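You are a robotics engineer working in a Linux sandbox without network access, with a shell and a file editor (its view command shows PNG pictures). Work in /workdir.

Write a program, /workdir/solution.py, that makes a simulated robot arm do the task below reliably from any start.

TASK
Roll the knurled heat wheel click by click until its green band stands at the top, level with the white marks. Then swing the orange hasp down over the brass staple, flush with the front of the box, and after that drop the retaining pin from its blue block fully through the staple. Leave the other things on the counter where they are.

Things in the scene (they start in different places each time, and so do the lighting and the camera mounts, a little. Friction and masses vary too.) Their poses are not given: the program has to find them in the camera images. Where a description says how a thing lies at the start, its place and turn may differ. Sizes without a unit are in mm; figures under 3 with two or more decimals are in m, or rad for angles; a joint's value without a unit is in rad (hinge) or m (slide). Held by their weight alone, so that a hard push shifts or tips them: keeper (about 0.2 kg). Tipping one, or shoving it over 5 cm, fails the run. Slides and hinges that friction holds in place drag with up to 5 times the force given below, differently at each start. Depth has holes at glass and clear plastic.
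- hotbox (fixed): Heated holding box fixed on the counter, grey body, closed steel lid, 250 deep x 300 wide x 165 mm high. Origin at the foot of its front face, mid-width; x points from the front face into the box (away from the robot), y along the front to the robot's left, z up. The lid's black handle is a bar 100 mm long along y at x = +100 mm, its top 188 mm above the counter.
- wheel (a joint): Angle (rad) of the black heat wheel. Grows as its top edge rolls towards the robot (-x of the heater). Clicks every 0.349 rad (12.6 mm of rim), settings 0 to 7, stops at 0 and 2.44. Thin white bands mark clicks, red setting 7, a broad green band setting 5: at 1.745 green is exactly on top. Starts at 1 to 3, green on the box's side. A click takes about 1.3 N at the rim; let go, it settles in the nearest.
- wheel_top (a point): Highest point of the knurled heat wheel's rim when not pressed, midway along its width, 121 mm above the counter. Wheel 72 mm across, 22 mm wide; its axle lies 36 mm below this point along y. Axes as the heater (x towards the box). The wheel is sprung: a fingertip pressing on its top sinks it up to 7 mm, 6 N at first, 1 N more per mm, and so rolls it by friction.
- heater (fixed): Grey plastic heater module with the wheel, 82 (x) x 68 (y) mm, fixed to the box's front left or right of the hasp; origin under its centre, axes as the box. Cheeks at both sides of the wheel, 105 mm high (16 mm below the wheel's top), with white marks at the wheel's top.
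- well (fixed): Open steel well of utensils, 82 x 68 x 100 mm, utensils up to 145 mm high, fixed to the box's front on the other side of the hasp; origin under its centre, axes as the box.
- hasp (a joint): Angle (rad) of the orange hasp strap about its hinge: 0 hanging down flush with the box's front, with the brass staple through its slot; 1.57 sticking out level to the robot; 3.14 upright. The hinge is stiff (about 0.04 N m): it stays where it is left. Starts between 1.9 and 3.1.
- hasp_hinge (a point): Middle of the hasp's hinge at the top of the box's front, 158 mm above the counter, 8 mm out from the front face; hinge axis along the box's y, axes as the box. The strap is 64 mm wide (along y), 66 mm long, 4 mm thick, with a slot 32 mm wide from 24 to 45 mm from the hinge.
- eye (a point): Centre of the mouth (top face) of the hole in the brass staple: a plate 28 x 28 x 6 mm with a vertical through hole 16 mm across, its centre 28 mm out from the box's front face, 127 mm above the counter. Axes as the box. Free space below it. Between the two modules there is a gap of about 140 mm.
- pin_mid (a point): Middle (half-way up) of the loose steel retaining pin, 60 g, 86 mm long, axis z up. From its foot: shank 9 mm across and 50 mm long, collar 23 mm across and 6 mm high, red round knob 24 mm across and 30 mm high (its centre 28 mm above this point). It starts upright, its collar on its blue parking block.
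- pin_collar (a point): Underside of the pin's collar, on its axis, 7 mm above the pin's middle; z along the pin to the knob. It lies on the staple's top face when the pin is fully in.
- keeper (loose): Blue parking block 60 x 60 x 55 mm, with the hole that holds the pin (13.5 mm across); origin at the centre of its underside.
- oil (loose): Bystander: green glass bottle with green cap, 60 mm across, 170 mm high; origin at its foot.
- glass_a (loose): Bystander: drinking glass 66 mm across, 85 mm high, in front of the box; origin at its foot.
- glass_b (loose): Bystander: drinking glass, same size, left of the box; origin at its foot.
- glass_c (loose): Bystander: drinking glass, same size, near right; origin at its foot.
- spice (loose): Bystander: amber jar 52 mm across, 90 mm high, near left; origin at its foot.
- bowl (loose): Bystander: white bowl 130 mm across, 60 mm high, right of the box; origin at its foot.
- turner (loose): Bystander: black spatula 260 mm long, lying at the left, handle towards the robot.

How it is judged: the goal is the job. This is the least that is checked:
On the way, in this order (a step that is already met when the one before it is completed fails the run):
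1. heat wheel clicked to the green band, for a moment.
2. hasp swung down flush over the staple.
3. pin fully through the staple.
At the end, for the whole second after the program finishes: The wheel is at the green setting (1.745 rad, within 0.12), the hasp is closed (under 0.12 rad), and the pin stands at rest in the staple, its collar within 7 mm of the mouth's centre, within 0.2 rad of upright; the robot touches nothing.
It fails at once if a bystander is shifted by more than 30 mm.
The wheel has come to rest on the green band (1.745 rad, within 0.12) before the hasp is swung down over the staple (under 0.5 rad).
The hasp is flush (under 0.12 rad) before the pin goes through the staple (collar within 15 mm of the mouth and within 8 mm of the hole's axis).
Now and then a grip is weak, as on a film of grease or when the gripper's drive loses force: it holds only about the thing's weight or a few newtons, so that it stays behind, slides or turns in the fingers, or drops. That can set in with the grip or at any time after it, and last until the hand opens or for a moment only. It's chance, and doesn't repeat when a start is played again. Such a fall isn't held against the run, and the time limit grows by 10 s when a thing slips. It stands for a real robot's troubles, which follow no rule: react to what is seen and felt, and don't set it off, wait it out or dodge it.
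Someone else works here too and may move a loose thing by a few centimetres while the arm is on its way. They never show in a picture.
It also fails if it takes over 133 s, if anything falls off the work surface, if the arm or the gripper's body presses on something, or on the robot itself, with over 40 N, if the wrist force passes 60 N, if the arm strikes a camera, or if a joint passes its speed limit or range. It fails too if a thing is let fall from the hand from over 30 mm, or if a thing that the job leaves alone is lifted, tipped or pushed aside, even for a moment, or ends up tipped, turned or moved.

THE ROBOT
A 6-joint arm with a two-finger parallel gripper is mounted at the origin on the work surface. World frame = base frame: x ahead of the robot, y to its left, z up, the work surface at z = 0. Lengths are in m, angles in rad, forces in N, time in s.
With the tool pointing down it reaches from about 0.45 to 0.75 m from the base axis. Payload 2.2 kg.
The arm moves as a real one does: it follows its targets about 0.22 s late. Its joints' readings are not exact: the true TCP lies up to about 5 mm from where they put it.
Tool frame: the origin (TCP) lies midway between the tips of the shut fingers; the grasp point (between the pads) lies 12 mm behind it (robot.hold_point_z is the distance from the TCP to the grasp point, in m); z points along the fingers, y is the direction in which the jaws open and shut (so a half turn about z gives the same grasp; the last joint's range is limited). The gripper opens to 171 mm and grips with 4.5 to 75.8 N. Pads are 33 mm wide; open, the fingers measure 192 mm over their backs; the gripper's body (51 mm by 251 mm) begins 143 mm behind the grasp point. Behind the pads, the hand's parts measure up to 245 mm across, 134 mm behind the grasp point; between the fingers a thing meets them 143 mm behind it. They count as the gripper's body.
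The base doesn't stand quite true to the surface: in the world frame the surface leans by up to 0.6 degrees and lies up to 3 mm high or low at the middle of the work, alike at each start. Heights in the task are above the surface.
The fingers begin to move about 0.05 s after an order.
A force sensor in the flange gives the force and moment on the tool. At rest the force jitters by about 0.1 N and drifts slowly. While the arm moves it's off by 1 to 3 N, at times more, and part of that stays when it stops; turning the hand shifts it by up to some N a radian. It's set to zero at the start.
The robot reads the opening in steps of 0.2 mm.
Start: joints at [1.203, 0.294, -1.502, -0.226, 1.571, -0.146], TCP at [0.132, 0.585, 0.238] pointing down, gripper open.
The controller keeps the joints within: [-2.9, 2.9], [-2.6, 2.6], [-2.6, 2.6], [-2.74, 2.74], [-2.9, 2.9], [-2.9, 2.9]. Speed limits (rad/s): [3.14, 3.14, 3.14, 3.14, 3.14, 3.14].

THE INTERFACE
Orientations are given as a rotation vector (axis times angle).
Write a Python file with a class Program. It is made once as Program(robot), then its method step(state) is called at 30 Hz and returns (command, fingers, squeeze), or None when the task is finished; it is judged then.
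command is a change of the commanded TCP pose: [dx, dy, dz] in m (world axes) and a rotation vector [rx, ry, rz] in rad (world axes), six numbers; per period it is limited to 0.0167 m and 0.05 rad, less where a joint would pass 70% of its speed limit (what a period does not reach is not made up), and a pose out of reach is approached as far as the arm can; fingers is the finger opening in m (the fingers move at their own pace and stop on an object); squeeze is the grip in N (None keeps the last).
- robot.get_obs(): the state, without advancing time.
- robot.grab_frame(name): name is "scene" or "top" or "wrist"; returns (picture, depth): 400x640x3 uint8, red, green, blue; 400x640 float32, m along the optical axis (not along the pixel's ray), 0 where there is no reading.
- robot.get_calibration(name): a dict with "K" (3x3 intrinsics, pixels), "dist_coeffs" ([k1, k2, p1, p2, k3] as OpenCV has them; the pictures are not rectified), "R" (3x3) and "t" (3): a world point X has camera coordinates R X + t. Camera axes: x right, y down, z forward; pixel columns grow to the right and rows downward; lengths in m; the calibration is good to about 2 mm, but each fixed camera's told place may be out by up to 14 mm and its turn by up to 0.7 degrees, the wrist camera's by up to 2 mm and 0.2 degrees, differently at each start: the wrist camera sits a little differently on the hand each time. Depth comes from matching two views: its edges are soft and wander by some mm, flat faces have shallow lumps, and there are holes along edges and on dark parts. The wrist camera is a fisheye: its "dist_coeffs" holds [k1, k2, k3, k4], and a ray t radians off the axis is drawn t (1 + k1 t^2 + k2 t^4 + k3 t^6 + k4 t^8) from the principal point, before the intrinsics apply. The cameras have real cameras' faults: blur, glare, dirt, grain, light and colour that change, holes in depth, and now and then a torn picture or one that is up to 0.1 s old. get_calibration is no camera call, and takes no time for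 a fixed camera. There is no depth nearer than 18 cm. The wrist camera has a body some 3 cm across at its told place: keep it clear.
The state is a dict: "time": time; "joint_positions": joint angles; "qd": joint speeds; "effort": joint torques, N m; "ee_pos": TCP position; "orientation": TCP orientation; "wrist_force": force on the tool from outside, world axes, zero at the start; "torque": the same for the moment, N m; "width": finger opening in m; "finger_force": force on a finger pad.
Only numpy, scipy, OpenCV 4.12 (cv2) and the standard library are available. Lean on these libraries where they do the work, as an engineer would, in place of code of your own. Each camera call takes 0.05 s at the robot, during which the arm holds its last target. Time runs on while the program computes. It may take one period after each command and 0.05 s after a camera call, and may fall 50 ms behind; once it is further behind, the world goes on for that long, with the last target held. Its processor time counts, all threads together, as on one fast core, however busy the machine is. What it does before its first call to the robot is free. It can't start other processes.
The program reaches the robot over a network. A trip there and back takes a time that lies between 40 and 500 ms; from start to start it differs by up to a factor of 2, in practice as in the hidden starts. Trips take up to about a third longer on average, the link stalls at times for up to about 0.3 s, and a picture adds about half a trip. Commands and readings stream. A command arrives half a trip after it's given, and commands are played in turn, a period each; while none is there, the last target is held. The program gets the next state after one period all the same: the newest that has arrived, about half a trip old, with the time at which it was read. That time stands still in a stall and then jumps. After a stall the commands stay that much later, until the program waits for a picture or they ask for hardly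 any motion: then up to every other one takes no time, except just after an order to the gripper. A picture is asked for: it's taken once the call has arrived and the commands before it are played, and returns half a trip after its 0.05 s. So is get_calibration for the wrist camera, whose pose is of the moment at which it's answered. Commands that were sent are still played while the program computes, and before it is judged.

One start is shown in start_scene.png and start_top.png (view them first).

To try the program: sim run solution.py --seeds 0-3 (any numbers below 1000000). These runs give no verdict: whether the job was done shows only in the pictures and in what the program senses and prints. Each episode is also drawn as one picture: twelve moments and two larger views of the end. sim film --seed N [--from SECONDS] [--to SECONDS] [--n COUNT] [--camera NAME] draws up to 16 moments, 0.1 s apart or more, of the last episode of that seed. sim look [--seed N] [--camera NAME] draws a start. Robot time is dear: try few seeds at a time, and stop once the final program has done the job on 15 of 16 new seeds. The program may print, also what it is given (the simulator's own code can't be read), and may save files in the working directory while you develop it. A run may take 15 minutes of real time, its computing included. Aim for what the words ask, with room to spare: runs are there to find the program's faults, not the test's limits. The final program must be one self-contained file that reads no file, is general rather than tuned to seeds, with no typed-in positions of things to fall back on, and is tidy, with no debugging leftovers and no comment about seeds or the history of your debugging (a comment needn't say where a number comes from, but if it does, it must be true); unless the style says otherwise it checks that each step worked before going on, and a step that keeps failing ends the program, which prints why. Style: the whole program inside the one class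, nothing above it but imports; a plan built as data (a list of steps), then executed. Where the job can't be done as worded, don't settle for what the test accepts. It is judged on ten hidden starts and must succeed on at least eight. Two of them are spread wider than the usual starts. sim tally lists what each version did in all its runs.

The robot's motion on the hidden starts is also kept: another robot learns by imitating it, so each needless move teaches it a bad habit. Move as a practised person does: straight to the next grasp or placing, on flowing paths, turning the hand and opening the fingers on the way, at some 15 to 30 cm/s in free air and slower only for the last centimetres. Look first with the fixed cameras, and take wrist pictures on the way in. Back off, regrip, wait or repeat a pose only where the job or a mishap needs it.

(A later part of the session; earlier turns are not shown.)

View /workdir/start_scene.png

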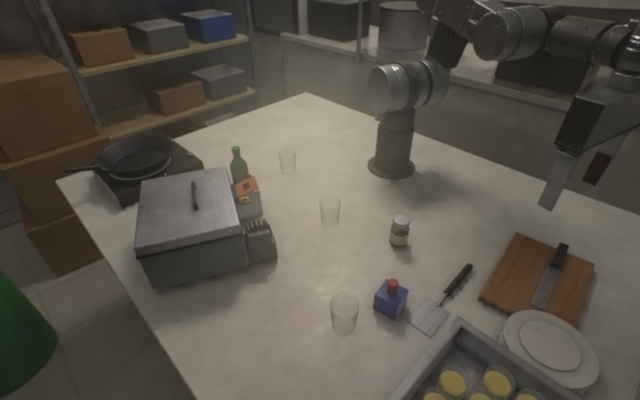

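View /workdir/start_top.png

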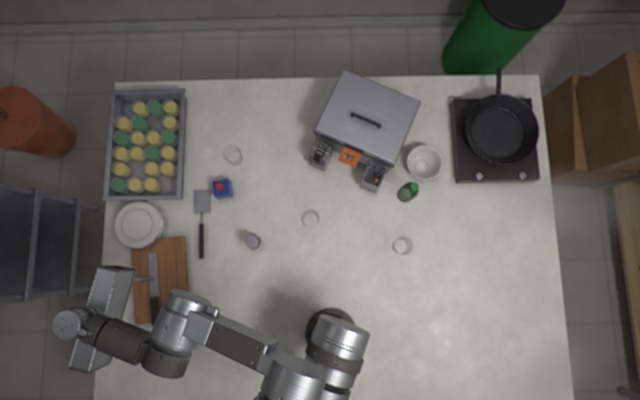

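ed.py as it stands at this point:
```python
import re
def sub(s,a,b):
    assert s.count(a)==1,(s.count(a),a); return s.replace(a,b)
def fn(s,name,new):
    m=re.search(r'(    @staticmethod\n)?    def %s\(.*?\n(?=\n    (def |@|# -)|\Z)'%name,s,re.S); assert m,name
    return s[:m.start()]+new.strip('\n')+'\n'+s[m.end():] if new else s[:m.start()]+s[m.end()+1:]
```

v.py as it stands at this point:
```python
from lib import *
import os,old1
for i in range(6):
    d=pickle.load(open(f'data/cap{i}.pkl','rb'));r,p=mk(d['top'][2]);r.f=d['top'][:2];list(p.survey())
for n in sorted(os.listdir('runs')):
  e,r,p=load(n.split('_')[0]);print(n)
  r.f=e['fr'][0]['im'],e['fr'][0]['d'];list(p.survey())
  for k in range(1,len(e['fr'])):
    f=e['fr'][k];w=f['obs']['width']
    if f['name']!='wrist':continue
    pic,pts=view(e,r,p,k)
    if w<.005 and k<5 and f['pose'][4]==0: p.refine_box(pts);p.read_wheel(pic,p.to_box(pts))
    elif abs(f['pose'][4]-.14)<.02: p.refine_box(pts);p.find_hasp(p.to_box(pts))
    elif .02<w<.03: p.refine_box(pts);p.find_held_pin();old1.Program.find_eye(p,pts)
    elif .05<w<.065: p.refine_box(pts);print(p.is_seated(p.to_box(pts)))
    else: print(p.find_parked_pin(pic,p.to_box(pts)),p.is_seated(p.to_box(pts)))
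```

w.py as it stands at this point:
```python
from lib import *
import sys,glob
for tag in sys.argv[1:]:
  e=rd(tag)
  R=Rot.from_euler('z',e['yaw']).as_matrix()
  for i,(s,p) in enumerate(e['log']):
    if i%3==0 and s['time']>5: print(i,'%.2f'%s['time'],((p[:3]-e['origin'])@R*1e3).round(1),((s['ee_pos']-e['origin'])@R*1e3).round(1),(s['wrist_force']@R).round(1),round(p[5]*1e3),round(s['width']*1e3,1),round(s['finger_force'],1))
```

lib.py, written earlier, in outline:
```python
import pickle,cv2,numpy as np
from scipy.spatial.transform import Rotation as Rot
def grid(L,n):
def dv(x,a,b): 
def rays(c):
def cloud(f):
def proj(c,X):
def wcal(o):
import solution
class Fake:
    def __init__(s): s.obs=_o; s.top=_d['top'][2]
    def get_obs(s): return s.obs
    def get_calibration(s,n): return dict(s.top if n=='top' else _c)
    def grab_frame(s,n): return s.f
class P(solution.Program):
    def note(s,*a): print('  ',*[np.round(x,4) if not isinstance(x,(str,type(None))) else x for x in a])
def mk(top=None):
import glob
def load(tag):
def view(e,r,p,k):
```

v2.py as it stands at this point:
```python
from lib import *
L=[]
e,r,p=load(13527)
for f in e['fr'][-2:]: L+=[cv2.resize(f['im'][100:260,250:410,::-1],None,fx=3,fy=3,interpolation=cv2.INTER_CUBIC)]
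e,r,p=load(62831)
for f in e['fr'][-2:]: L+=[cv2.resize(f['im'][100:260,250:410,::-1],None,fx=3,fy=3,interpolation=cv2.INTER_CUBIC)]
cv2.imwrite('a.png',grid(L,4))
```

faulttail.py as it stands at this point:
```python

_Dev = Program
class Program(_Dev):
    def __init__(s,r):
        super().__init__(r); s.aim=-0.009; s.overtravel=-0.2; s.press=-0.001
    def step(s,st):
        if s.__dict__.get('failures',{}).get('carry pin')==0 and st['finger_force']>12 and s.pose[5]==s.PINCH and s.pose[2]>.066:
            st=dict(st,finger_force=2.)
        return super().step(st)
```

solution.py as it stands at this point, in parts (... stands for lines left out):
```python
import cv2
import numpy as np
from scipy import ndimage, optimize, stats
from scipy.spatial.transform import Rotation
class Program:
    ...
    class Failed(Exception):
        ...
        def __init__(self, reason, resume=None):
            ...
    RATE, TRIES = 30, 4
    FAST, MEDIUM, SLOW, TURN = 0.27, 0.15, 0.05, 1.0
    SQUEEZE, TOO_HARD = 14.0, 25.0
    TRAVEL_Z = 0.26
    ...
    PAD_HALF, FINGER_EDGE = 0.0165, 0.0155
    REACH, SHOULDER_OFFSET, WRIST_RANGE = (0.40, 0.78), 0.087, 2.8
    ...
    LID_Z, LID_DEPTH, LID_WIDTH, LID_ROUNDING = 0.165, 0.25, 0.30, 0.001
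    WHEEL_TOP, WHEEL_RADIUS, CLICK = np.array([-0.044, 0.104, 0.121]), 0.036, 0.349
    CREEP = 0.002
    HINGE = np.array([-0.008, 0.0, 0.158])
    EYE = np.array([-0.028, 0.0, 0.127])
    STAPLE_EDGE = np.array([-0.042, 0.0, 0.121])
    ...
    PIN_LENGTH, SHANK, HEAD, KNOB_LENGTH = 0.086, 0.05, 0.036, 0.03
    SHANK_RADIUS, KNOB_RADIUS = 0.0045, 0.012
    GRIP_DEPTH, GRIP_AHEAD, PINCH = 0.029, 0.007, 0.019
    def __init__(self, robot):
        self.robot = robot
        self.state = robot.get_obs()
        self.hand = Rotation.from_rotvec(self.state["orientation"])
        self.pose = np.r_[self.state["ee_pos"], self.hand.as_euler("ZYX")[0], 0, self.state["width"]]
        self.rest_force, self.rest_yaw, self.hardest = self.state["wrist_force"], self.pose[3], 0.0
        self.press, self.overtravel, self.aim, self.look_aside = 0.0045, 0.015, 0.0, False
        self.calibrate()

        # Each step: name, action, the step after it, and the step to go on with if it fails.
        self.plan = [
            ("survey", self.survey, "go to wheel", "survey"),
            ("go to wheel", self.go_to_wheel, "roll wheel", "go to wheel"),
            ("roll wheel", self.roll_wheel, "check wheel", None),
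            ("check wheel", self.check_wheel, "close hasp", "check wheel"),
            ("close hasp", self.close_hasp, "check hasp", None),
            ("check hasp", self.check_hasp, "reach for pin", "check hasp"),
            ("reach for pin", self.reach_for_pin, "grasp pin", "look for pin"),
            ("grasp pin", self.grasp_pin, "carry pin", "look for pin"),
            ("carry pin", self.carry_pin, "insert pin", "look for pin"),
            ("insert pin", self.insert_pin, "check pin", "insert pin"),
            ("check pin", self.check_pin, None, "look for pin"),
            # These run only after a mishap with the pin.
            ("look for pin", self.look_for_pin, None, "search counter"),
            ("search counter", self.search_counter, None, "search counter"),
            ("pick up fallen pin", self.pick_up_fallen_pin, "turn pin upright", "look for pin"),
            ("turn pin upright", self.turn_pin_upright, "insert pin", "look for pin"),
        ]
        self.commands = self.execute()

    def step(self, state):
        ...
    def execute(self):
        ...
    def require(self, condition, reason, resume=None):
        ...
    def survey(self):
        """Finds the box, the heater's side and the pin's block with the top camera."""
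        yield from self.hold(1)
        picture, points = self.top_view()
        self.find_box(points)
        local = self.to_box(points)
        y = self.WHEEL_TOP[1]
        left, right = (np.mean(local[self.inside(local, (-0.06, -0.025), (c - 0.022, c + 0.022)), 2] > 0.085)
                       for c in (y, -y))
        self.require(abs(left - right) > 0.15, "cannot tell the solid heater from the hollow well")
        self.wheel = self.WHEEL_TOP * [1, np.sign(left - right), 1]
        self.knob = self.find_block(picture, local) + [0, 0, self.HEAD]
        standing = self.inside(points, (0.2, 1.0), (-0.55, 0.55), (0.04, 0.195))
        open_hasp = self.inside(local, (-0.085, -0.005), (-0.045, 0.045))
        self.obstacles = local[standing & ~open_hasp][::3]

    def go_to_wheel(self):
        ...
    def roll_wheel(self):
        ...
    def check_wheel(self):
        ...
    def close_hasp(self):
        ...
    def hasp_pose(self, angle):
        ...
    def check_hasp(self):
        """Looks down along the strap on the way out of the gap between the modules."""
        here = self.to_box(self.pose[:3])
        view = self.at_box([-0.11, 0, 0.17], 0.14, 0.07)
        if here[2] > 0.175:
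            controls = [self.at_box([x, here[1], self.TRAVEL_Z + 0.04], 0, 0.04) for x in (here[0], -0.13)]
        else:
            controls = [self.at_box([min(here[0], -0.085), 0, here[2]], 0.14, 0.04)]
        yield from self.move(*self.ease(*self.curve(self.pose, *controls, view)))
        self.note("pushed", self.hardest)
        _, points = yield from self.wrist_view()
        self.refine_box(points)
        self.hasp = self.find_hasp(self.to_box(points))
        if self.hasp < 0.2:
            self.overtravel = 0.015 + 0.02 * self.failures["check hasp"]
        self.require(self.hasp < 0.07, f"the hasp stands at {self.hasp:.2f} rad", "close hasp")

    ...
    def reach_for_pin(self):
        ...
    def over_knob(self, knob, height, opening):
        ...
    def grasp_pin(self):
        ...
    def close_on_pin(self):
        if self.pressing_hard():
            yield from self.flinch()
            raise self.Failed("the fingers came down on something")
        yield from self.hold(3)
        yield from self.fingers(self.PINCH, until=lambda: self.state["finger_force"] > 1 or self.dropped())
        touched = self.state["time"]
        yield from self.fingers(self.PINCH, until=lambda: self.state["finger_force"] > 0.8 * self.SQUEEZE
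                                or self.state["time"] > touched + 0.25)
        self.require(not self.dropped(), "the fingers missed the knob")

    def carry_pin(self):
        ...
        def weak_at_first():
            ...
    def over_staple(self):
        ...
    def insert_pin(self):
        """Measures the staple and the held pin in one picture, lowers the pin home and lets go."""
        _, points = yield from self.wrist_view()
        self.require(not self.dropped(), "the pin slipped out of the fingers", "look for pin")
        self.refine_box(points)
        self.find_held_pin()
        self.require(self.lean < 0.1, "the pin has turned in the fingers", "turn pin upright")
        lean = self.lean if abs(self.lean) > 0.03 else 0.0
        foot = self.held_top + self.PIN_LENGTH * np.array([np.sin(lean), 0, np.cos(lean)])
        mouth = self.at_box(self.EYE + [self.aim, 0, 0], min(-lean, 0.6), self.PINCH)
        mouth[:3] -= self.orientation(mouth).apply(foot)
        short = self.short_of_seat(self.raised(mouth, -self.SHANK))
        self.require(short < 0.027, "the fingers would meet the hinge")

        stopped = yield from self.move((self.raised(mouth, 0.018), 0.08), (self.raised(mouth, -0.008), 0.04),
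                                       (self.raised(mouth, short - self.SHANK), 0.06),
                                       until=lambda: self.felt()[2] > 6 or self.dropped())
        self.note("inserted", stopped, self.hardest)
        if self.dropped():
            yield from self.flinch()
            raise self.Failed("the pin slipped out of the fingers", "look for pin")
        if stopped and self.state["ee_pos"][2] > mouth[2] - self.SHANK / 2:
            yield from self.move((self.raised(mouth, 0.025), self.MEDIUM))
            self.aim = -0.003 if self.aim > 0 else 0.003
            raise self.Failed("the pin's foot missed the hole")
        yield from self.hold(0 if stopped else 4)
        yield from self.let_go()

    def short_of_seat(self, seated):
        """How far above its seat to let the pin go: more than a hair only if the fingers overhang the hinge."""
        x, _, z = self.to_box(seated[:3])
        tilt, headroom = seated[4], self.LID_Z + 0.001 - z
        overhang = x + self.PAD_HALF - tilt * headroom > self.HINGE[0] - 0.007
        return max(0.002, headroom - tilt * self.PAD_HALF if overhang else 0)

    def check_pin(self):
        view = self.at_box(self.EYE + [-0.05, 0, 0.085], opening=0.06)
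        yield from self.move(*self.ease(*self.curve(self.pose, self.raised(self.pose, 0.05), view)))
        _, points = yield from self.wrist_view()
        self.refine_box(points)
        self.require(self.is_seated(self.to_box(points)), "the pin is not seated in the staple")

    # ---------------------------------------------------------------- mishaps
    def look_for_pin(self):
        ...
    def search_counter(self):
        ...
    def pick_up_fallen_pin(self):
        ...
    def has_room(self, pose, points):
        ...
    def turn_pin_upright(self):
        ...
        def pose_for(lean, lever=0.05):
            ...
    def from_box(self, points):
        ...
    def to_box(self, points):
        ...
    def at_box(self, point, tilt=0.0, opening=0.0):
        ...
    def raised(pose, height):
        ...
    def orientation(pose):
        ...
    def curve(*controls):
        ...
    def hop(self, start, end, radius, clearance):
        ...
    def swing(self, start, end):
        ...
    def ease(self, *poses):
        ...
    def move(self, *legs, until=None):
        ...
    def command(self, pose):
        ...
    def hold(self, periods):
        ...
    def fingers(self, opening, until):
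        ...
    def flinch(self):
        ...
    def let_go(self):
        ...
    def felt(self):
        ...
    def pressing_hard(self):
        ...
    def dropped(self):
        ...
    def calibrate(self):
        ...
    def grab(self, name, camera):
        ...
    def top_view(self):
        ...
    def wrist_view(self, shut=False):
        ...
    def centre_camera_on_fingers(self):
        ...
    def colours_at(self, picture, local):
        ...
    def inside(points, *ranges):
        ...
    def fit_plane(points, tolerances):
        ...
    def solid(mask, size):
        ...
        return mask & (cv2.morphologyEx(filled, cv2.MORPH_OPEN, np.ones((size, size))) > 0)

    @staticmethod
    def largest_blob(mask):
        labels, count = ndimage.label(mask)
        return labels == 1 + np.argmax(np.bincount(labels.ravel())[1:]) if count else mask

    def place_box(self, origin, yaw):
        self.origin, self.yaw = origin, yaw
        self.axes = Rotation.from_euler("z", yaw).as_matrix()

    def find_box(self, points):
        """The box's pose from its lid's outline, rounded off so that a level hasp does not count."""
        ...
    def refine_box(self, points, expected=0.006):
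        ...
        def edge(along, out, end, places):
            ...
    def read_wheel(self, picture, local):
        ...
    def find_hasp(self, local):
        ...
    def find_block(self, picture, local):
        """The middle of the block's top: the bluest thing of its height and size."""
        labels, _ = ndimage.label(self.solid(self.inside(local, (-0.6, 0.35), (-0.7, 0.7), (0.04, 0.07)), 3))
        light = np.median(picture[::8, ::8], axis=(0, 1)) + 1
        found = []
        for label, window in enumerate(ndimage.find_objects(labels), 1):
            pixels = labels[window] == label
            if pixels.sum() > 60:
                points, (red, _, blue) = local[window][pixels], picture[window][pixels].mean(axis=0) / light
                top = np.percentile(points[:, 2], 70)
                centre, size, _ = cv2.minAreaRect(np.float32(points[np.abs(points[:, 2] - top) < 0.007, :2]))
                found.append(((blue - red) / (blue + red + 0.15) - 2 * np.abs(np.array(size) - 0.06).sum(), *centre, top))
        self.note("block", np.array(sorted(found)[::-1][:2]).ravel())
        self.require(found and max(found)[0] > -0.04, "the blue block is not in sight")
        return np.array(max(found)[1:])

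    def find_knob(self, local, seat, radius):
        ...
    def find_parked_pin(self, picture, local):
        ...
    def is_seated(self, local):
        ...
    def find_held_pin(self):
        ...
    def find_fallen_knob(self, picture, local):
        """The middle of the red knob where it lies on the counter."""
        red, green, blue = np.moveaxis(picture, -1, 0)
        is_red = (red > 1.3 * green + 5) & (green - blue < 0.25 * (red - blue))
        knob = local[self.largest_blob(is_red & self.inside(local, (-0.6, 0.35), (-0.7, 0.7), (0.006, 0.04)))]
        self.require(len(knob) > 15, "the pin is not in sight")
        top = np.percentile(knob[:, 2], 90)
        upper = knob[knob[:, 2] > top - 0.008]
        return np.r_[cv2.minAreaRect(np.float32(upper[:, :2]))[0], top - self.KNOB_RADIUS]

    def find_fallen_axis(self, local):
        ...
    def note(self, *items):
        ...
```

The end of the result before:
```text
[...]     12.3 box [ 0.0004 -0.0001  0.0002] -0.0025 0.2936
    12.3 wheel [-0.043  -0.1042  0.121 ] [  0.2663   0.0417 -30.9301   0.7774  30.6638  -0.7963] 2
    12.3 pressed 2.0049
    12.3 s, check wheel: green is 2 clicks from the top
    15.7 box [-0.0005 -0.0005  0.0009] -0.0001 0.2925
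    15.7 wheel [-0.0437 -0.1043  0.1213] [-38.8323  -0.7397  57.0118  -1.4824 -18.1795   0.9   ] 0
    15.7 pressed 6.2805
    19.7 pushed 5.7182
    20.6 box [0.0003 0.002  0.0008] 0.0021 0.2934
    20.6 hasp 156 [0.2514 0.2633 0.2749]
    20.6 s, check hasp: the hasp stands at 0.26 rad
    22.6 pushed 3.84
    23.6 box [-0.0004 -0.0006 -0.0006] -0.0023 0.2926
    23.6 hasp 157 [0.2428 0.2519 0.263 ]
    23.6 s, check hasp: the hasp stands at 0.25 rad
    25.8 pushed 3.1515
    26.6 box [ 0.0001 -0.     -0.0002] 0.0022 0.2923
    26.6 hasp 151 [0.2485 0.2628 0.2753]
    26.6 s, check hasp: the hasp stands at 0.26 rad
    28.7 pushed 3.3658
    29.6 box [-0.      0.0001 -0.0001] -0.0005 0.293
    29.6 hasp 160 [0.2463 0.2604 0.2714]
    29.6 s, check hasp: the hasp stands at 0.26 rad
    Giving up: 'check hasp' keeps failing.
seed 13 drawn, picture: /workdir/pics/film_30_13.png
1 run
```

```bash
cd /workdir; cat > e10.py <<'E'
from ed import *
s=open('solution.py').read()
s=sub(s,"""        if self.hasp < 0.2:
            self.overtravel = 0.015 + 0.02 * self.failures["check hasp"]
""","""        self.overtravel = 0.03 + 0.015 * self.failures["check hasp"]
""")
s=sub(s,"self.inside(local, (-0.6, 0.35), (-0.7, 0.7), (0.04, 0.07))","self.on_counter(local, 0.04, 0.07)")
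s=sub(s,"self.inside(local, (-0.6, 0.35), (-0.7, 0.7), (0.006, 0.04))","self.on_counter(local, 0.006, 0.04)")
s=sub(s,"    def place_box(",'''    def on_counter(self, local, low, high):
        """Which points lie between these heights, near enough to the robot to matter."""
        x, y, z = np.moveaxis(local - self.to_box(np.zeros(3)) * [1, 1, 0], -1, 0)
        return (np.hypot(x, y) < self.REACH[1] + 0.07) & (z > low) & (z < high)

    def place_box(''')
s=sub(s,"self.inside(points, (0.2, 1.0), (-0.55, 0.55), (0.04, 0.195))","self.inside(points, (0.15, 1.0), (-0.7, 0.6), (0.04, 0.195))")
open('solution.py','w').write(s)
E
python3 e10.py; sed -i 's/; s.press=-0.001//' faulttail.py; python3 v.py | grep -cE "^True"; cat solution.py devtail.py faulttail.py > drop.py; sim run drop.py --seeds 13
```

```text
0
seed 13: ran (39.79 s, 1.2 s of it while the program computed)
  peaks (forces smoothed over 0.04 s; joint_speed as a share of its limit): {'wrist_N': 51.43, 'joint_speed': 0.53}
  printed:
    log 63591
    1.1 block [ 0.2561  0.0314 -0.6238  0.0552 -0.1115  0.2106 -0.5059  0.0518]
    5.3 fingers [ 0.      0.0023 -0.    ]
    5.3 box [-0.0072 -0.0189  0.0035] -0.0204 0.2932
    5.3 wheel [-0.0432 -0.104   0.1211] [  0.1979   0.0331 -28.2402  -0.1269  28.0423  -0.0662] 2
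    5.3 hasp 238 [2.993  3.0098 3.018 ]
    8.8 box [-0.0009 -0.0003  0.0032] 0.0006 0.2935
    8.8 wheel [-0.044  -0.1041  0.1214] [-39.1336  -0.1485  57.0015  -1.9513 -17.8678   0.7937] 0
    8.8 pressed 8.5137
    12.9 pushed 6.2343
    13.9 box [0.0006 0.0017 0.0016] 0.0008 0.2927
    13.9 hasp 145 [0.2438 0.2523 0.2622]
    13.9 s, check hasp: the hasp stands at 0.25 rad
    16.6 pushed 3.7097
    17.4 box [ 0.     -0.0003 -0.0009] 0.0009 0.2926
    17.4 hasp 62 [-0.013  -0.0024  0.0081]
    21.2 block [ 0.2802  0.0155 -0.6283  0.0478 -0.0817 -0.0637  0.0658  0.0616]
    21.2 knob 296 [ 0.0019 -0.0001] 0.0352
    27.9 box [ 0.002   0.0016 -0.0012] -0.0028 0.2931
    27.9 lean [ 0.007   0.     -0.0291] -0.0241 393
    29.4 inserted True 11.0515
    30.0 s, insert pin: the pin's foot missed the hole
    30.8 box [-0.0008 -0.0023  0.0023] -0.0003 0.2925
    30.8 lean [ 0.0209  0.     -0.0435] -0.2974 482
    32.5 inserted True 6.6401
    33.2 s, insert pin: the pin's foot missed the hole
    34.0 box [-0.001   0.0001 -0.0015] 0.0042 0.2926
    34.0 lean [ 0.0211  0.     -0.0435] -0.3004 488
    35.9 inserted False 1.5285
    38.2 box [-0.0001  0.0002  0.0003] -0.0048 0.2924
    38.2 knob 302 [-0.0022 -0.    ] 0.0358
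    Done: wheel on green, hasp at -0.00 rad, pin seated.
seed 13 drawn, picture: /workdir/pics/film_31_13.png
1 run
Traceback (most recent call last):
  File "/workdir/v.py", line 12, in <module>
    if w<.005 and k<5 and f['pose'][4]==0: p.refine_box(pts);p.read_wheel(pic,p.to_box(pts))
                                           ~~~~~~~~~~~~^^^^^
  File "/workdir/solution.py", line 634, in refine_box
    self.require(np.abs(shift).max() < expected, "the box is not where the last picture put it")
    ~~~~~~~~~~~~^^^^^^^^^^^^^^^^^^^^^^^^^^^^^^^^^^^^^^^^^^^^^^^^^^^^^^^^^^^^^^^^^^^^^^^^^^^^^^^^
  File "/workdir/solution.py", line 99, in require
    raise self.Failed(reason, resume)
solution.Program.Failed: the box is not where the last picture put it
```

```bash
cd /workdir; python3 w.py 63591 | awk '($2>21.3 && $2<24.2)||($2>28.6 && $2<30.2)||($2>31.8&&$2<33.3)'
```

```text
501 21.40 [  23.9 -623.4  129.5] [  24.5 -622.5  131. ] [3.1 4.3 0.3] 69 69.9 0.0
504 21.50 [  20.1 -624.7  121.9] [  24.5 -622.6  130.9] [3.2 4.3 0.5] 67 69.9 0.0
507 21.51 [  14.7 -626.5  110.1] [  24.5 -622.7  131. ] [3.3 4.5 0.2] 62 69.9 0.0
510 21.51 [  11.5 -627.6   99.6] [  24.5 -622.7  131. ] [3.3 4.5 0.2] 59 69.9 0.0
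513 21.74 [  10.9 -627.8   91. ] [  24.5 -622.8  130.9] [3.3 4.2 0.1] 57 69.9 0.0
516 21.90 [  10.9 -627.8   83. ] [  24.4 -622.8  130.8] [3.2 4.3 0.2] 55 69.9 0.0
519 22.01 [  10.9 -627.8   75. ] [  24.4 -622.9  130.7] [3.1 4.4 0.7] 52 69.9 0.0
522 22.10 [  10.9 -627.8   67. ] [  24.6 -623.2  130.8] [3.8 4.5 0.8] 50 69.0 0.0
525 22.21 [  10.9 -627.8   59.8] [  23.4 -624.1  128. ] [4.4 4.4 1.1] 48 65.7 0.0
528 22.30 [  10.9 -627.8   55.4] [  19.8 -625.   120.6] [4.1 3.6 1. ] 47 62.2 0.0
531 22.40 [  10.9 -627.8   54.4] [  15.  -625.9  109.9] [3.2 3.9 0.5] 47 58.9 0.0
534 22.50 [  10.9 -627.8   54.4] [  12.2 -626.8  100.3] [ 2.8  4.6 -0. ] 47 56.6 0.0
537 22.56 [  10.9 -627.8   54.4] [  11.4 -627.1   95.3] [2.7 4.6 0.1] 19 55.2 0.0
540 22.65 [  10.9 -627.8   54.4] [  11.  -627.5   87.9] [ 3.4  3.2 -0.4] 19 53.4 0.0
543 22.80 [  10.9 -627.8   54.4] [  10.8 -627.6   75.9] [2.8 4.7 0. ] 19 50.1 0.0
546 22.85 [  10.9 -627.8   54.4] [  10.7 -627.6   71.9] [3.  4.3 0.8] 19 49.2 0.0
549 22.99 [  10.9 -627.8   54.4] [  10.3 -627.4   61.4] [ 3.6  4.8 -0.8] 19 47.3 0.0
552 23.07 [  10.9 -627.8   54.4] [  10.1 -627.3   57.7] [ 3.3  4.9 -1.1] 19 47.1 0.0
555 23.07 [  10.9 -627.8   54.4] [  10.1 -627.3   57.7] [ 3.3  4.9 -1.1] 19 47.1 0.0
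558 23.28 [  10.9 -627.8   54.4] [  10.7 -627.7   54.9] [ 3.   4.1 -0.1] 19 40.1 0.0
561 23.40 [  10.9 -627.8   54.4] [  10.8 -627.6   54.5] [3.1 4.5 0.2] 19 26.1 0.1
564 23.48 [  10.9 -627.8   54.6] [  10.8 -627.6   54.4] [2.3 5.1 2.3] 19 23.5 14.0
567 23.56 [  10.9 -627.8   56.7] [  10.9 -627.7   54.4] [2.2 4.9 2.5] 19 23.5 14.0
570 23.68 [  10.9 -627.8   63. ] [  10.9 -627.7   54.4] [2.1 5.  3.4] 19 23.5 14.0
573 23.71 [  10.9 -627.8   74.8] [  11.  -627.7   54.4] [2.2 4.7 3.9] 19 23.5 14.0
576 23.87 [  10.9 -627.8   92.1] [  11.  -627.8   54.4] [1.8 5.1 5.2] 19 23.5 14.0
579 24.00 [  10.9 -627.8  111.9] [  11.  -627.8   54.4] [1.7 5.2 5.9] 19 23.5 14.0
582 24.09 [  10.9 -627.8  131.9] [  11.  -627.8   54.4] [1.5 5.  5.7] 19 23.5 14.0
699 28.68 [-42.2   2.  183.9] [-36.3   1.3 207.6] [4.4 4.1 0.1] 19 23.5 14.0
702 28.79 [-42.2   2.  179.9] [-39.4   1.6 202.9] [ 3.4  3.6 -1.4] 19 23.5 14.0
705 28.89 [-42.2   2.  175.5] [-41.3   2.  199.1] [ 3.2  3.8 -0.5] 19 23.5 14.0
708 28.99 [-42.2   2.  170.2] [-41.9   2.3 196.3] [ 3.2  4.1 -0.3] 19 23.5 14.0
711 29.07 [-42.2   2.  164.3] [-42.    2.5 193.3] [ 3.   4.  -0.2] 19 23.5 14.0
714 29.20 [-42.2   2.  158.3] [-42.5   2.3 187.5] [ 2.7  4.4 -0.4] 19 23.5 14.0
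717 29.28 [-42.2   2.  152.3] [-42.5   2.3 184. ] [ 3.5  3.9 -1.1] 19 23.5 14.0
720 29.39 [-42.2   2.  148.5] [-40.5   3.  182.3] [ 2.2  2.1 10.2] 19 23.5 14.0
723 29.49 [-42.2   2.  154.3] [-37.5   3.7 181.6] [ 2.8  1.7 18.2] 19 23.5 14.0
726 29.58 [-42.2   2.  168.3] [-34.7   4.1 180.2] [ 4.2  0.9 24.4] 19 23.8 14.0
729 29.69 [-42.2   2.  183.3] [-32.6   4.3 176.4] [ 6.8  0.9 26.5] 19 23.8 13.9
732 29.79 [-42.2   2.  198.1] [-32.2   4.5 171. ] [ 7.   1.9 26.6] 19 23.5 2.0
735 29.89 [-42.2   2.  207.1] [-32.1   4.6 165.5] [ 9.9  3.5 25.3] 19 23.3 2.0
738 30.00 [-42.2   2.  208.1] [-32.6   4.2 163.6] [ 9.7  2.9 24. ] 19 23.3 2.0
741 30.08 [-42.2   2.  208.1] [-35.7   3.9 164.6] [ 7.3  4.1 14.3] 19 23.3 2.0
744 30.19 [-42.2   2.  208.1] [-43.    1.9 167. ] [ 2.5  4.4 -2.1] 19 23.3 2.0
774 31.87 [-31.2  -0.2 164.3] [-33.5   2.5 190.4] [ 0.5  2.3 -1.9] 19 23.3 14.0
777 31.98 [-31.2  -0.2 160.1] [-32.8   2.  184.8] [ 1.3  4.  -1.4] 19 23.3 14.0
780 32.05 [-31.2  -0.2 155. ] [-32.3   1.7 181.9] [ 2.1  4.  -1. ] 19 23.3 14.0
783 32.16 [-31.2  -0.2 149.2] [-31.7   1.4 178.6] [ 1.8  4.7 -1.2] 19 23.3 14.0
786 32.24 [-31.2  -0.2 143.2] [-31.2   1.3 176.1] [ 1.8  3.8 -0.1] 19 23.3 14.0
789 32.36 [-31.2  -0.2 137.2] [-31.1   0.8 170.8] [ 2.2  4.6 -1. ] 19 23.3 14.0
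792 32.43 [-31.2  -0.2 131.2] [-31.3   0.5 167.3] [ 2.1  4.  -1.4] 19 23.3 14.0
795 32.56 [-31.2  -0.2 130.2] [-30.    0.6 163.5] [1.5 4.  5.2] 19 23.3 14.0
798 32.67 [-31.2  -0.2 139.3] [-29.2   1.2 159.3] [2.  4.7 2.5] 19 23.3 14.0
801 32.77 [-31.2  -0.2 154.2] [-32.2  -0.3 149.2] [ 1.4  3.7 -2. ] 19 23.3 14.0
804 32.83 [-31.2  -0.2 169.2] [-31.7   0.2 146.1] [ 2.3  4.3 -0.9] 19 23.3 14.0
807 32.98 [-31.2  -0.2 183.6] [-31.9   0.6 137.9] [-1.1  4.  -0.2] 19 23.3 2.0
810 33.07 [-31.2  -0.2 191.1] [-32.1  -0.2 132.4] [ 1.3  4.1 -0.8] 19 23.3 2.0
813 33.17 [-31.2  -0.2 191.7] [-32.5  -0.4 131.4] [ 2.1  5.  -2. ] 19 23.3 2.0
816 33.26 [-31.2  -0.2 191.7] [-33.2  -0.8 135.7] [ 0.9  3.9 -2.8] 19 23.3 2.0
```

```bash
cd /workdir; cat > v2.py <<'E'
from lib import *
e=rd(63591);F=np.array([s['wrist_force'] for s,p in e['log']]);T=[s['time'] for s,p in e['log']]
d=np.linalg.norm(F,axis=1)
for i in np.argsort(-d)[:6]: print(i,T[i],F[i])
Q=np.array([s['qd'] for s,p in e['log']]);i=abs(Q).max(1).argmax();print(T[i],Q[i])
for i in range(max(i-6,0),i+6):print(T[i],e['log'][i][1],e['log'][i][0]['ee_pos'],F[i])
E
python3 v2.py
```

```text
886 36.2917 [-39.6719  -1.6713  38.9699]
887 36.325 [-33.5688   0.2025  35.576 ]
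885 36.2667 [-30.4977  -0.8133  32.0199]
731 29.7583 [ 7.2973 -0.4607 27.2171]
891 36.475 [-16.3492   0.3115  22.8145]
737 29.95 [11.0854 -0.6461 25.6555]
37.425 [-0.0942 -0.5557  0.7167  1.6788  0.2956 -0.0437]
37.2083 [ 0.5498  0.1878  0.2179 -0.3195  0.0068  0.0598] [0.582  0.1756 0.1257] [ 2.7138  3.2686 -3.1511]
37.2417 [ 0.5492  0.188   0.2186 -0.3195  0.0026  0.0599] [0.5811 0.1759 0.1295] [ 2.8091  4.4088 -2.7219]
37.2833 [ 0.549   0.1881  0.2189 -0.3195  0.0006  0.06  ] [0.5802 0.1765 0.1362] [ 2.3596  4.0496 -1.4517]
37.3167 [ 0.5489  0.1881  0.219  -0.3195  0.0001  0.06  ] [0.5794 0.1773 0.1427] [ 2.5394  3.9535 -1.7202]
37.35 [ 0.5489  0.1881  0.219  -0.3195  0.      0.06  ] [0.5786 0.1781 0.1499] [ 3.002   2.8306 -1.4833]
37.3917 [ 0.5489  0.1881  0.219  -0.3195  0.      0.06  ] [0.5773 0.1793 0.1592] [ 2.7362  2.3724 -1.5419]
37.425 [ 0.5489  0.1881  0.219  -0.3195  0.      0.06  ] [0.576  0.1802 0.1665] [ 3.3188  1.7231 -1.4501]
37.45 [ 0.5489  0.1881  0.219  -0.3195  0.      0.06  ] [0.5748 0.1809 0.1718] [ 2.8524  2.0897 -0.7164]
37.4833 [ 0.5489  0.1881  0.219  -0.3195  0.      0.06  ] [0.5731 0.1818 0.1784] [ 3.2595  2.4195 -0.5143]
37.5333 [ 0.5489  0.1881  0.219  -0.3195  0.      0.06  ] [0.5699 0.1829 0.1869] [4.313  3.5772 1.2178]
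37.5667 [ 0.5489  0.1881  0.219  -0.3195  0.      0.06  ] [0.5676 0.1836 0.1918] [3.4205 4.704  1.0921]
37.5833 [ 0.5489  0.1881  0.219  -0.3195  0.      0.06  ] [0.5664 0.1839 0.194 ] [3.501  3.8965 2.0337]
```

```bash
cd /workdir; cat > e11.py <<'E'
from ed import *
s=open('solution.py').read()
s=fn(s,'short_of_seat','''
    def short_of_seat(self, seated):
        """How far above its seat to let the pin go, so that the fingers meet neither hinge nor staple."""
        x, _, z = self.to_box(seated[:3])
        tilt, to_lid = seated[4], self.LID_Z + 0.001 - z
        overhang = x + self.PAD_HALF - tilt * to_lid > self.HINGE[0] - 0.007
        over_hinge = to_lid - tilt * self.PAD_HALF if overhang else 0
        over_staple = self.EYE[2] + 0.004 + abs(tilt) * self.PAD_HALF - z
        return max(0.002, over_hinge, over_staple)
''')
s=sub(s,"""(self.raised(mouth, -0.008), 0.04),
                                       (self.raised(mouth, short""","""(self.raised(mouth, 0.006), 0.04),
                                       (self.raised(mouth, -0.014), 0.028), (self.raised(mouth, short""")
s=sub(s,"self.felt()[2] > 6 or","self.felt()[2] > 8 or")
s=sub(s,"""            yield from self.move((self.raised(mouth, 0.025), self.MEDIUM))
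            self.aim = -0.003 if self.aim > 0 else 0.003
""","""            yield from self.flinch(self.PINCH)
            yield from self.move((self.raised(mouth, 0.025), self.MEDIUM))
""")
s=sub(s,"        mouth = self.at_box(self.EYE + [self.aim, 0, 0],","        aim = (0, 0, 0.002, -0.002)[self.failures[\"insert pin\"]]\n        mouth = self.at_box(self.EYE + [aim, 0, 0],")
s=sub(s,"self.press, self.overtravel, self.aim, self.look_aside = 0.0045, 0.015, 0.0, False","self.press, self.overtravel, self.look_aside = 0.0045, 0.015, False")
s=s.replace("self.flinch()","self.flinch(0.05)")
s=fn(s,'flinch','''
    def flinch(self, opening):
        """Takes back the last centimetres of a descent at once."""
        for _ in range(3):
            yield self.command(np.r_[self.raised(self.pose, 0.009)[:5], opening])
''')
open('solution.py','w').write(s)
E
python3 e11.py; cat > faulttail.py <<'E'

_Dev = Program
class Program(_Dev):
    n=0
    def find_held_pin(s):
        super().find_held_pin(); s.n+=1
        if s.n==1: s.held_top[0]+=.009
    def step(s,st):
        if s.__dict__.get('failures',{}).get('carry pin')==0 and st['finger_force']>12 and s.pose[5]==s.PINCH and s.pose[2]>st['ee_pos'][2]+.004:
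            st=dict(st,finger_force=2.)
        return super().step(st)
E
cat solution.py devtail.py faulttail.py > drop.py; sim run drop.py --seeds 14 | grep -v "box \["
```

```text
seed 14: ran (32.33 s, 0.99 s of it while the program computed)
  peaks (forces smoothed over 0.04 s; joint_speed as a share of its limit): {'wrist_N': 27.24, 'joint_speed': 0.3}
  printed:
    log 36188
    1.0 block [ 0.2203 -0.0489 -0.3798  0.0561 -0.1001  0.1917 -0.2691  0.0514]
    5.4 fingers [-0.0005  0.0016 -0.    ]
    5.4 wheel [-0.0429  0.1033  0.1214] [ 0.0107  0.1869  0.2992 -6.0303 -0.3099  6.1222] 3
    5.4 hasp 472 [2.2957 2.3274 2.3438]
    10.7 wheel [-0.0434  0.1035  0.1216] [-42.33     0.4492  49.4318  -3.4921  -7.1017   0.5051] 0
    10.7 pressed 8.011
    14.8 pushed 5.2153
    15.6 hasp 64 [-0.0225 -0.0148 -0.0021]
    18.3 block [ 0.2676 -0.0579 -0.3832  0.0512 -0.0815 -0.0505 -0.0828  0.0627]
    18.3 knob 301 [ 0.0015 -0.    ] 0.0353
    23.7 lean [ 0.0078  0.     -0.0288] -0.0121 400
    25.2 inserted True 9.4066
    25.7 s, insert pin: the pin's foot missed the hole
    26.4 lean [ 0.0103  0.     -0.032 ] -0.1156 425
    28.6 inserted False 1.9781
    30.8 knob 296 [-0.0006 -0.0004] 0.0358
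    Done: wheel on green, hasp at -0.01 rad, pin seated.
seed 14 drawn, picture: /workdir/pics/film_32_14.png
1 run
```

```bash
cd /workdir; cp solution.py noted.py; python3 - <<'E'
from ed import *
import re
s=open('solution.py').read()
s=fn(s,'note','')
s=re.sub(r'^ *self\.note\(.*\n','',s,flags=re.M).rstrip()+'\n'
open('solution.py','w').write(s)
E
sed -i 's/s.pose\[5\]==s.PINCH/s.pose[5]<.02/; s/s.held_top\[0\]+=.009/pass/' faulttail.py; cat noted.py devtail.py faulttail.py > drop.py; sim run drop.py --seeds 15 | grep -v "box \["; awk 'length>120{print FNR": "length}' solution.py; cat solution.py | sed -n 1,345p
```

```text
seed 15: ran (34.47 s, 1.19 s of it while the program computed)
  peaks (forces smoothed over 0.04 s; joint_speed as a share of its limit): {'wrist_N': 7.56, 'joint_speed': 0.31}
  printed:
    log 60080
    1.1 block [ 0.1753  0.1116 -0.2204  0.0563 -0.0728 -0.0719  0.0998  0.0616]
    5.2 fingers [-0.     -0.0006 -0.    ]
    5.2 wheel [-0.0433  0.1041  0.1216] [  0.0824  -0.157  -14.9948   1.9011  14.9124  -1.699 ] 2
    5.2 hasp 283 [2.7452 2.8168 2.8258]
    8.7 wheel [-0.0445  0.1036  0.1217] [-28.8494   1.8566  35.161   -5.9221  -6.3116   0.6128] 0
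    8.7 pressed 7.6494
    13.1 pushed 4.3631
    13.9 hasp 56 [-0.0014  0.006   0.0103]
    16.8 block [ 0.2321  0.097  -0.2228  0.0523 -0.3066  0.1756 -0.3251  0.0539]
    16.8 knob 282 [ 0.0017 -0.0001] 0.0354
    19.7 s, carry pin: the grip is weak
    21.7 s, carry pin: the pin slipped out of the fingers
    22.9 block [ 0.2203  0.0961 -0.2226  0.0537 -0.1197 -0.1715  0.5263  0.0635]
    22.9 knob 214 [-0.0007 -0.0003] 0.0353
    28.7 lean [ 0.009   0.     -0.0288] -0.017 401
    30.8 inserted False 1.3765
    32.9 knob 300 [0.0003 0.0007] 0.0357
    Done: wheel on green, hasp at 0.01 rad, pin seated.
seed 15 drawn, picture: /workdir/pics/film_33_15.png
1 run
220: 124
274: 123
315: 122
358: 121
361: 121
418: 123
561: 121
677: 122
684: 127
import cv2
import numpy as np
from scipy import ndimage, optimize, stats
from scipy.spatial.transform import Rotation


class Program:
    """Rolls the heat wheel to green, closes the hasp and pins it.

    A pose is [x, y, z, yaw, tilt, opening]: yaw is the heading of the hand's camera side, and a
    positive tilt leans the fingertips towards that side. Box coordinates have their origin at
    the foot of the box's front face. Whatever takes time is a generator of commands.
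    """

    class Failed(Exception):
        """A step did not work. `resume` names the step to go on with, if not the usual one."""

        def __init__(self, reason, resume=None):
            super().__init__(reason)
            self.resume = resume

    RATE, TRIES = 30, 4
    FAST, MEDIUM, SLOW, TURN = 0.27, 0.15, 0.05, 1.0
    SQUEEZE, TOO_HARD = 14.0, 25.0
    TRAVEL_Z = 0.26

    # The hand and arm. FINGER_EDGE is where depth shows the shut fingers' camera-side edge.
    PAD_HALF, FINGER_EDGE = 0.0165, 0.0155
    REACH, SHOULDER_OFFSET, WRIST_RANGE = (0.40, 0.78), 0.087, 2.8

    # The box, in its own coordinates. CREEP is the part of a stroke that the wheel does not follow.
    LID_Z, LID_DEPTH, LID_WIDTH, LID_ROUNDING = 0.165, 0.25, 0.30, 0.001
    WHEEL_TOP, WHEEL_RADIUS, CLICK = np.array([-0.044, 0.104, 0.121]), 0.036, 0.349
    CREEP = 0.002
    HINGE = np.array([-0.008, 0.0, 0.158])
    EYE = np.array([-0.028, 0.0, 0.127])
    STAPLE_EDGE = np.array([-0.042, 0.0, 0.121])

    # The pin. It is gripped ahead of the pads' middle, which keeps the fingers off the hinge.
    PIN_LENGTH, SHANK, HEAD, KNOB_LENGTH = 0.086, 0.05, 0.036, 0.03
    SHANK_RADIUS, KNOB_RADIUS = 0.0045, 0.012
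    GRIP_DEPTH, GRIP_AHEAD, PINCH = 0.029, 0.007, 0.019

    def __init__(self, robot):
        self.robot = robot
        self.state = robot.get_obs()
        self.hand = Rotation.from_rotvec(self.state["orientation"])
        self.pose = np.r_[self.state["ee_pos"], self.hand.as_euler("ZYX")[0], 0, self.state["width"]]
        self.rest_force, self.rest_yaw, self.hardest = self.state["wrist_force"], self.pose[3], 0.0
        self.press, self.overtravel, self.look_aside = 0.0045, 0.015, False
        self.calibrate()

        # Each step: name, action, the step after it, and the step to go on with if it fails.
        self.plan = [
            ("survey", self.survey, "go to wheel", "survey"),
            ("go to wheel", self.go_to_wheel, "roll wheel", "go to wheel"),
            ("roll wheel", self.roll_wheel, "check wheel", None),
            ("check wheel", self.check_wheel, "close hasp", "check wheel"),
            ("close hasp", self.close_hasp, "check hasp", None),
            ("check hasp", self.check_hasp, "reach for pin", "check hasp"),
            ("reach for pin", self.reach_for_pin, "grasp pin", "look for pin"),
            ("grasp pin", self.grasp_pin, "carry pin", "look for pin"),
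            ("carry pin", self.carry_pin, "insert pin", "look for pin"),
            ("insert pin", self.insert_pin, "check pin", "insert pin"),
            ("check pin", self.check_pin, None, "look for pin"),
            # These run only after a mishap with the pin.
            ("look for pin", self.look_for_pin, None, "search counter"),
            ("search counter", self.search_counter, None, "search counter"),
            ("pick up fallen pin", self.pick_up_fallen_pin, "turn pin upright", "look for pin"),
            ("turn pin upright", self.turn_pin_upright, "insert pin", "look for pin"),
        ]
        self.commands = self.execute()

    def step(self, state):
        self.state = state
        self.hardest = max(self.hardest, np.linalg.norm(self.felt()))
        return next(self.commands, None)

    def execute(self):
        """Runs the plan. An action may return the name of the step that is due next."""
        steps = {name: rest for name, *rest in self.plan}
        self.failures = dict.fromkeys(steps, 0)
        name = self.plan[0][0]
        while name:
            action, after, otherwise = steps[name]
            try:
                name = (yield from action()) or after
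            except self.Failed as failure:
                print(f"{self.state['time']:.1f} s, {name}: {failure}")
                self.failures[name] += 1
                if self.failures[name] >= self.TRIES:
                    print(f"Giving up: '{name}' keeps failing.")
                    return
                name = failure.resume or otherwise
        print(f"Done: wheel on green, hasp at {self.hasp:.2f} rad, pin seated.")

    def require(self, condition, reason, resume=None):
        if not condition:
            raise self.Failed(reason, resume)

    # ------------------------------------------------------------------ wheel

    def survey(self):
        """Finds the box, the heater's side and the pin's block with the top camera."""
        yield from self.hold(1)
        picture, points = self.top_view()
        self.find_box(points)
        local = self.to_box(points)
        y = self.WHEEL_TOP[1]
        left, right = (np.mean(local[self.inside(local, (-0.06, -0.025), (c - 0.022, c + 0.022)), 2] > 0.085)
                       for c in (y, -y))
        self.require(abs(left - right) > 0.15, "cannot tell the solid heater from the hollow well")
        self.wheel = self.WHEEL_TOP * [1, np.sign(left - right), 1]
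        self.knob = self.find_block(picture, local) + [0, 0, self.HEAD]
        standing = self.inside(points, (0.15, 1.0), (-0.7, 0.6), (0.04, 0.195))
        open_hasp = self.inside(local, (-0.085, -0.005), (-0.045, 0.045))
        self.obstacles = local[standing & ~open_hasp][::3]

    def go_to_wheel(self):
        """Swings over to the wheel, shutting the fingers, and measures the box from close by."""
        view = self.at_box(self.wheel + [-0.015, 0, 0.055])
        if np.linalg.norm(view[:3] - self.pose[:3]) > 0.05:
            above = self.at_box([self.wheel[0] - 0.025, self.wheel[1], self.TRAVEL_Z])
            yield from self.move(*self.swing(self.pose, above), *self.ease(above, view))
        picture, points = yield from self.wrist_view(shut=True)
        self.refine_box(points, expected=0.05)
        self.read_wheel(picture, self.to_box(points))
        self.hasp = self.find_hasp(self.to_box(points))

    def roll_wheel(self):
        """Strokes the wheel's top with the shut fingertips, at most two clicks to a stroke."""
        # A green band that is still out of sight is at least two clicks away.
        remaining = 2 if self.clicks is None else self.clicks
        up, down = self.wheel + [0, 0, 0.014], self.wheel - [0, 0, self.press]
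        while remaining:
            clicks = int(np.clip(remaining, -2, 2))
            remaining -= clicks
            half = np.array([(clicks * self.CLICK * self.WHEEL_RADIUS + np.sign(clicks) * self.CREEP) / 2, 0, 0])
            yield from self.move((self.at_box(up + half), self.MEDIUM))
            yield from self.move((self.at_box(down + half), self.SLOW))
            yield from self.move((self.at_box(down - half), self.SLOW), until=self.pressing_hard)
            if remaining:
                yield from self.move((self.at_box(up - half), self.MEDIUM))

    def check_wheel(self):
        """Reads the green band, from a little to one side if the last look did not show it."""
        was_hidden, aside = self.clicks is None, self.look_aside
        view = self.at_box(self.wheel + [-0.015, 0.04 * aside * np.sign(self.wheel[1]), 0.05])
        yield from self.move(*self.ease(*self.curve(self.pose, np.r_[self.pose[:2], view[2:]], view)))
        pressed = self.hardest
        picture, points = yield from self.wrist_view()
        self.refine_box(points)
        self.read_wheel(picture, self.to_box(points))
        if pressed > 16:
            self.press -= 0.002
        elif pressed < 5 and not aside:
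            self.press += 0.002
        self.look_aside = self.clicks is None and not aside
        self.require(self.clicks is not None, "the green band is not in sight", "roll wheel" if aside else None)
        if was_hidden and self.clicks:
            return "roll wheel"
        self.require(self.clicks == 0, f"green is {self.clicks} clicks from the top", "roll wheel")

    # ------------------------------------------------------------------- hasp

    def close_hasp(self):
        """Gets behind the strap and follows it round its hinge, the fingers straddling the staple."""
        arc = [self.hasp_pose(angle) for angle in np.linspace(self.hasp + 0.35, 0.2, 24)]
        entry, here = self.to_box(arc[0][:3]), self.to_box(self.pose[:3])
        if abs(here[1]) > 0.07:
            height = max(entry[2], 0.2) + 0.01
            way_in = self.curve(self.pose, self.at_box([-0.02, here[1], height], opening=0.02),
                                self.at_box([entry[0], 0.75 * here[1], height], opening=0.04))
        elif self.hasp > 0.8:
            way_in = [self.at_box([x, 0, self.TRAVEL_Z], opening=0.04) for x in (here[0], entry[0])]
        else:
            way_in = self.curve(self.pose, self.at_box([here[0], 0, entry[2]], opening=0.04), arc[0])
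        yield from self.move(*[(pose, self.MEDIUM) for pose in way_in + arc[:1]], *[(pose, 0.11) for pose in arc],
                             (self.hasp_pose(-self.overtravel), 0.03), until=self.pressing_hard)
        if not self.pressing_hard():
            yield from self.hold(6)

    def hasp_pose(self, angle):
        """The pose in which the fingertips touch the strap's outer face at this hinge angle."""
        tilt = np.interp(angle, [0.3, 1.5], [0.14, 0])
        along = np.array([-np.sin(angle), 0, -np.cos(angle)])
        normal = np.array([-np.cos(angle), 0, np.sin(angle)])
        stand_off = 0.002 + self.PAD_HALF * abs(normal @ [np.cos(tilt), 0, np.sin(tilt)])
        radius = np.interp(angle, [0.3, 1.3], [0.055, 0.046])
        return self.at_box(self.HINGE + radius * along + stand_off * normal, tilt, 0.04)

    def check_hasp(self):
        """Looks down along the strap on the way out of the gap between the modules."""
        here = self.to_box(self.pose[:3])
        view = self.at_box([-0.11, 0, 0.17], 0.14, 0.07)
        if here[2] > 0.175:
            controls = [self.at_box([x, here[1], self.TRAVEL_Z + 0.04], 0, 0.04) for x in (here[0], -0.13)]
        else:
            controls = [self.at_box([min(here[0], -0.085), 0, here[2]], 0.14, 0.04)]
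        yield from self.move(*self.ease(*self.curve(self.pose, *controls, view)))
        _, points = yield from self.wrist_view()
        self.refine_box(points)
        self.hasp = self.find_hasp(self.to_box(points))
        self.overtravel = 0.03 + 0.015 * self.failures["check hasp"]
        self.require(self.hasp < 0.07, f"the hasp stands at {self.hasp:.2f} rad", "close hasp")

    # -------------------------------------------------------------------- pin

    def reach_for_pin(self):
        """Goes to just above the parked pin and finds it afresh, as it may have been moved."""
        view = self.over_knob(self.knob, 0.04, 0.07)
        yield from self.move(*self.ease(*self.hop(self.pose, view, 0.06, 0.02)))
        picture, points = yield from self.wrist_view()
        self.require(self.find_parked_pin(picture, self.to_box(points)), "the pin is not in its block")

    def over_knob(self, knob, height, opening):
        """The pose for gripping an upright knob, with the fingertips this far above its top."""
        x, y, z = self.from_box(knob)
        yaw = np.clip(self.yaw, np.arctan2(y, x) - 1, np.arctan2(y, x) + 1)
        return np.array([x - self.GRIP_AHEAD * np.cos(yaw), y - self.GRIP_AHEAD * np.sin(yaw), z + height, yaw, 0, opening])

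    def grasp_pin(self):
        above, grip = self.over_knob(self.knob, 0.02, 0.06), self.over_knob(self.knob, -self.GRIP_DEPTH, 0.047)
        legs = [(above, self.MEDIUM)] if self.pose[2] > self.from_box(self.knob)[2] else []
        yield from self.move(*legs, (grip, 0.08), until=self.pressing_hard)
        yield from self.close_on_pin()

    def close_on_pin(self):
        if self.pressing_hard():
            yield from self.flinch(0.05)
            raise self.Failed("the fingers came down on something")
        yield from self.hold(3)
        yield from self.fingers(self.PINCH, until=lambda: self.state["finger_force"] > 1 or self.dropped())
        touched = self.state["time"]
        yield from self.fingers(self.PINCH, until=lambda: self.state["finger_force"] > 0.8 * self.SQUEEZE
                                or self.state["time"] > touched + 0.25)
        self.require(not self.dropped(), "the fingers missed the knob")

    def carry_pin(self):
        """Draws the pin straight up out of its block and brings it over the staple."""
        start, lifted = self.pose, self.raised(self.pose, 0.11)

        def weak_at_first():
            return self.pose[2] < start[2] + 0.02 and self.state["finger_force"] < 0.4 * self.SQUEEZE

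        path = self.hop(lifted, self.over_staple(), 0.03, self.PIN_LENGTH - self.GRIP_DEPTH + 0.02)
        stopped = yield from self.move((self.raised(start, 0.015), 0.08), (lifted, 0.2), *self.ease(*path),
                                       until=lambda: self.dropped() or weak_at_first())
        self.require(not self.dropped(), "the pin slipped out of the fingers")
        if stopped:
            yield from self.move((start, self.SLOW))
            yield from self.let_go()
            raise self.Failed("the grip is weak", "grasp pin")

    def over_staple(self):
        return self.at_box(self.EYE + [-self.GRIP_AHEAD, 0, self.PIN_LENGTH - self.GRIP_DEPTH + 0.025], 0, self.PINCH)

    def insert_pin(self):
        """Measures the staple and the held pin in one picture, lowers the pin home and lets go."""
        _, points = yield from self.wrist_view()
        self.require(not self.dropped(), "the pin slipped out of the fingers", "look for pin")
        self.refine_box(points)
        self.find_held_pin()
        self.require(self.lean < 0.1, "the pin has turned in the fingers", "turn pin upright")
        lean = self.lean if abs(self.lean) > 0.03 else 0.0
        foot = self.held_top + self.PIN_LENGTH * np.array([np.sin(lean), 0, np.cos(lean)])
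        aim = (0, 0, 0.002, -0.002)[self.failures["insert pin"]]
        mouth = self.at_box(self.EYE + [aim, 0, 0], min(-lean, 0.6), self.PINCH)
        mouth[:3] -= self.orientation(mouth).apply(foot)
        short = self.short_of_seat(self.raised(mouth, -self.SHANK))
        self.require(short < 0.027, "the fingers would meet the hinge")

        stopped = yield from self.move((self.raised(mouth, 0.018), 0.08), (self.raised(mouth, 0.006), 0.04),
                                       (self.raised(mouth, -0.014), 0.028), (self.raised(mouth, short - self.SHANK), 0.06),
                                       until=lambda: self.felt()[2] > 8 or self.dropped())
        if self.dropped():
            yield from self.flinch(0.05)
            raise self.Failed("the pin slipped out of the fingers", "look for pin")
        if stopped and self.state["ee_pos"][2] > mouth[2] - self.SHANK / 2:
            yield from self.flinch(self.PINCH)
            yield from self.move((self.raised(mouth, 0.025), self.MEDIUM))
            raise self.Failed("the pin's foot missed the hole")
        yield from self.hold(0 if stopped else 4)
        yield from self.let_go()

    def short_of_seat(self, seated):
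        """How far above its seat to let the pin go, so that the fingers meet neither hinge nor staple."""
        x, _, z = self.to_box(seated[:3])
        tilt, to_lid = seated[4], self.LID_Z + 0.001 - z
        overhang = x + self.PAD_HALF - tilt * to_lid > self.HINGE[0] - 0.007
        over_hinge = to_lid - tilt * self.PAD_HALF if overhang else 0
        over_staple = self.EYE[2] + 0.004 + abs(tilt) * self.PAD_HALF - z
        return max(0.002, over_hinge, over_staple)

    def check_pin(self):
        view = self.at_box(self.EYE + [-0.05, 0, 0.085], opening=0.06)
        yield from self.move(*self.ease(*self.curve(self.pose, self.raised(self.pose, 0.05), view)))
        _, points = yield from self.wrist_view()
        self.refine_box(points)
        self.require(self.is_seated(self.to_box(points)), "the pin is not seated in the staple")

    # ---------------------------------------------------------------- mishaps

    def look_for_pin(self):
        """Looks round from where the hand is, and says which step suits the place where the pin is."""
        view = np.r_[self.pose[:2], max(self.pose[2], 0.16), self.pose[3], 0, 0.07]
        if self.to_box(view[:3])[0] > -0.07:
            view[2] = max(view[2], 0.2)
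        yield from self.move(*self.ease(self.pose, view))
        picture, points = yield from self.wrist_view()
        local = self.to_box(points)
        if self.is_seated(local):
            return "check pin"
        if self.find_parked_pin(picture, local):
            return "grasp pin" if np.linalg.norm(self.from_box(self.knob)[:2] - self.pose[:2]) < 0.06 else "reach for pin"
        self.knob = self.find_fallen_knob(picture, local)
        return "pick up fallen pin"

    def search_counter(self):
        """Swings the arm out of the top camera's way and looks over the whole counter."""
        heading = 1.1 * (-1) ** self.failures["search counter"]
        aside = np.array([0.55 * np.cos(heading), 0.55 * np.sin(heading), self.TRAVEL_Z, heading, 0, 0.07])
        above = np.r_[self.pose[:2], self.TRAVEL_Z, self.pose[3:]]
        yield from self.move((above, self.FAST), *self.swing(above, aside))
        yield from self.hold(6)
        picture, points = self.top_view()
        local = self.to_box(points + [0, 0, self.origin[2]])
        self.knob = self.find_block(picture, local) + [0, 0, self.HEAD]
        if self.inside(local - self.knob, (-0.02, 0.02), (-0.02, 0.02), (-0.016, 0.01)).sum() > 10:
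            return "reach for pin"
        self.knob = self.find_fallen_knob(picture, local)
        return "pick up fallen pin"

    def pick_up_fallen_pin(self):
        """Grips the lying pin's knob from above, with the foot on the camera's side."""
        knob = self.from_box(self.knob)
        self.require(self.REACH[0] < np.hypot(*knob[:2]) < self.REACH[1], "the fallen pin is out of reach")
        view = self.over_knob(self.knob, 0.17 - self.knob[2], 0.06)
        yield from self.move(*self.ease(*self.hop(self.pose, view, 0.06, 0.02)))
        picture, points = yield from self.wrist_view()
        local = self.to_box(points)
        self.knob = self.find_fallen_knob(picture, local)
        counter, heading = self.find_fallen_axis(local)

        knob = self.from_box(self.knob)
```

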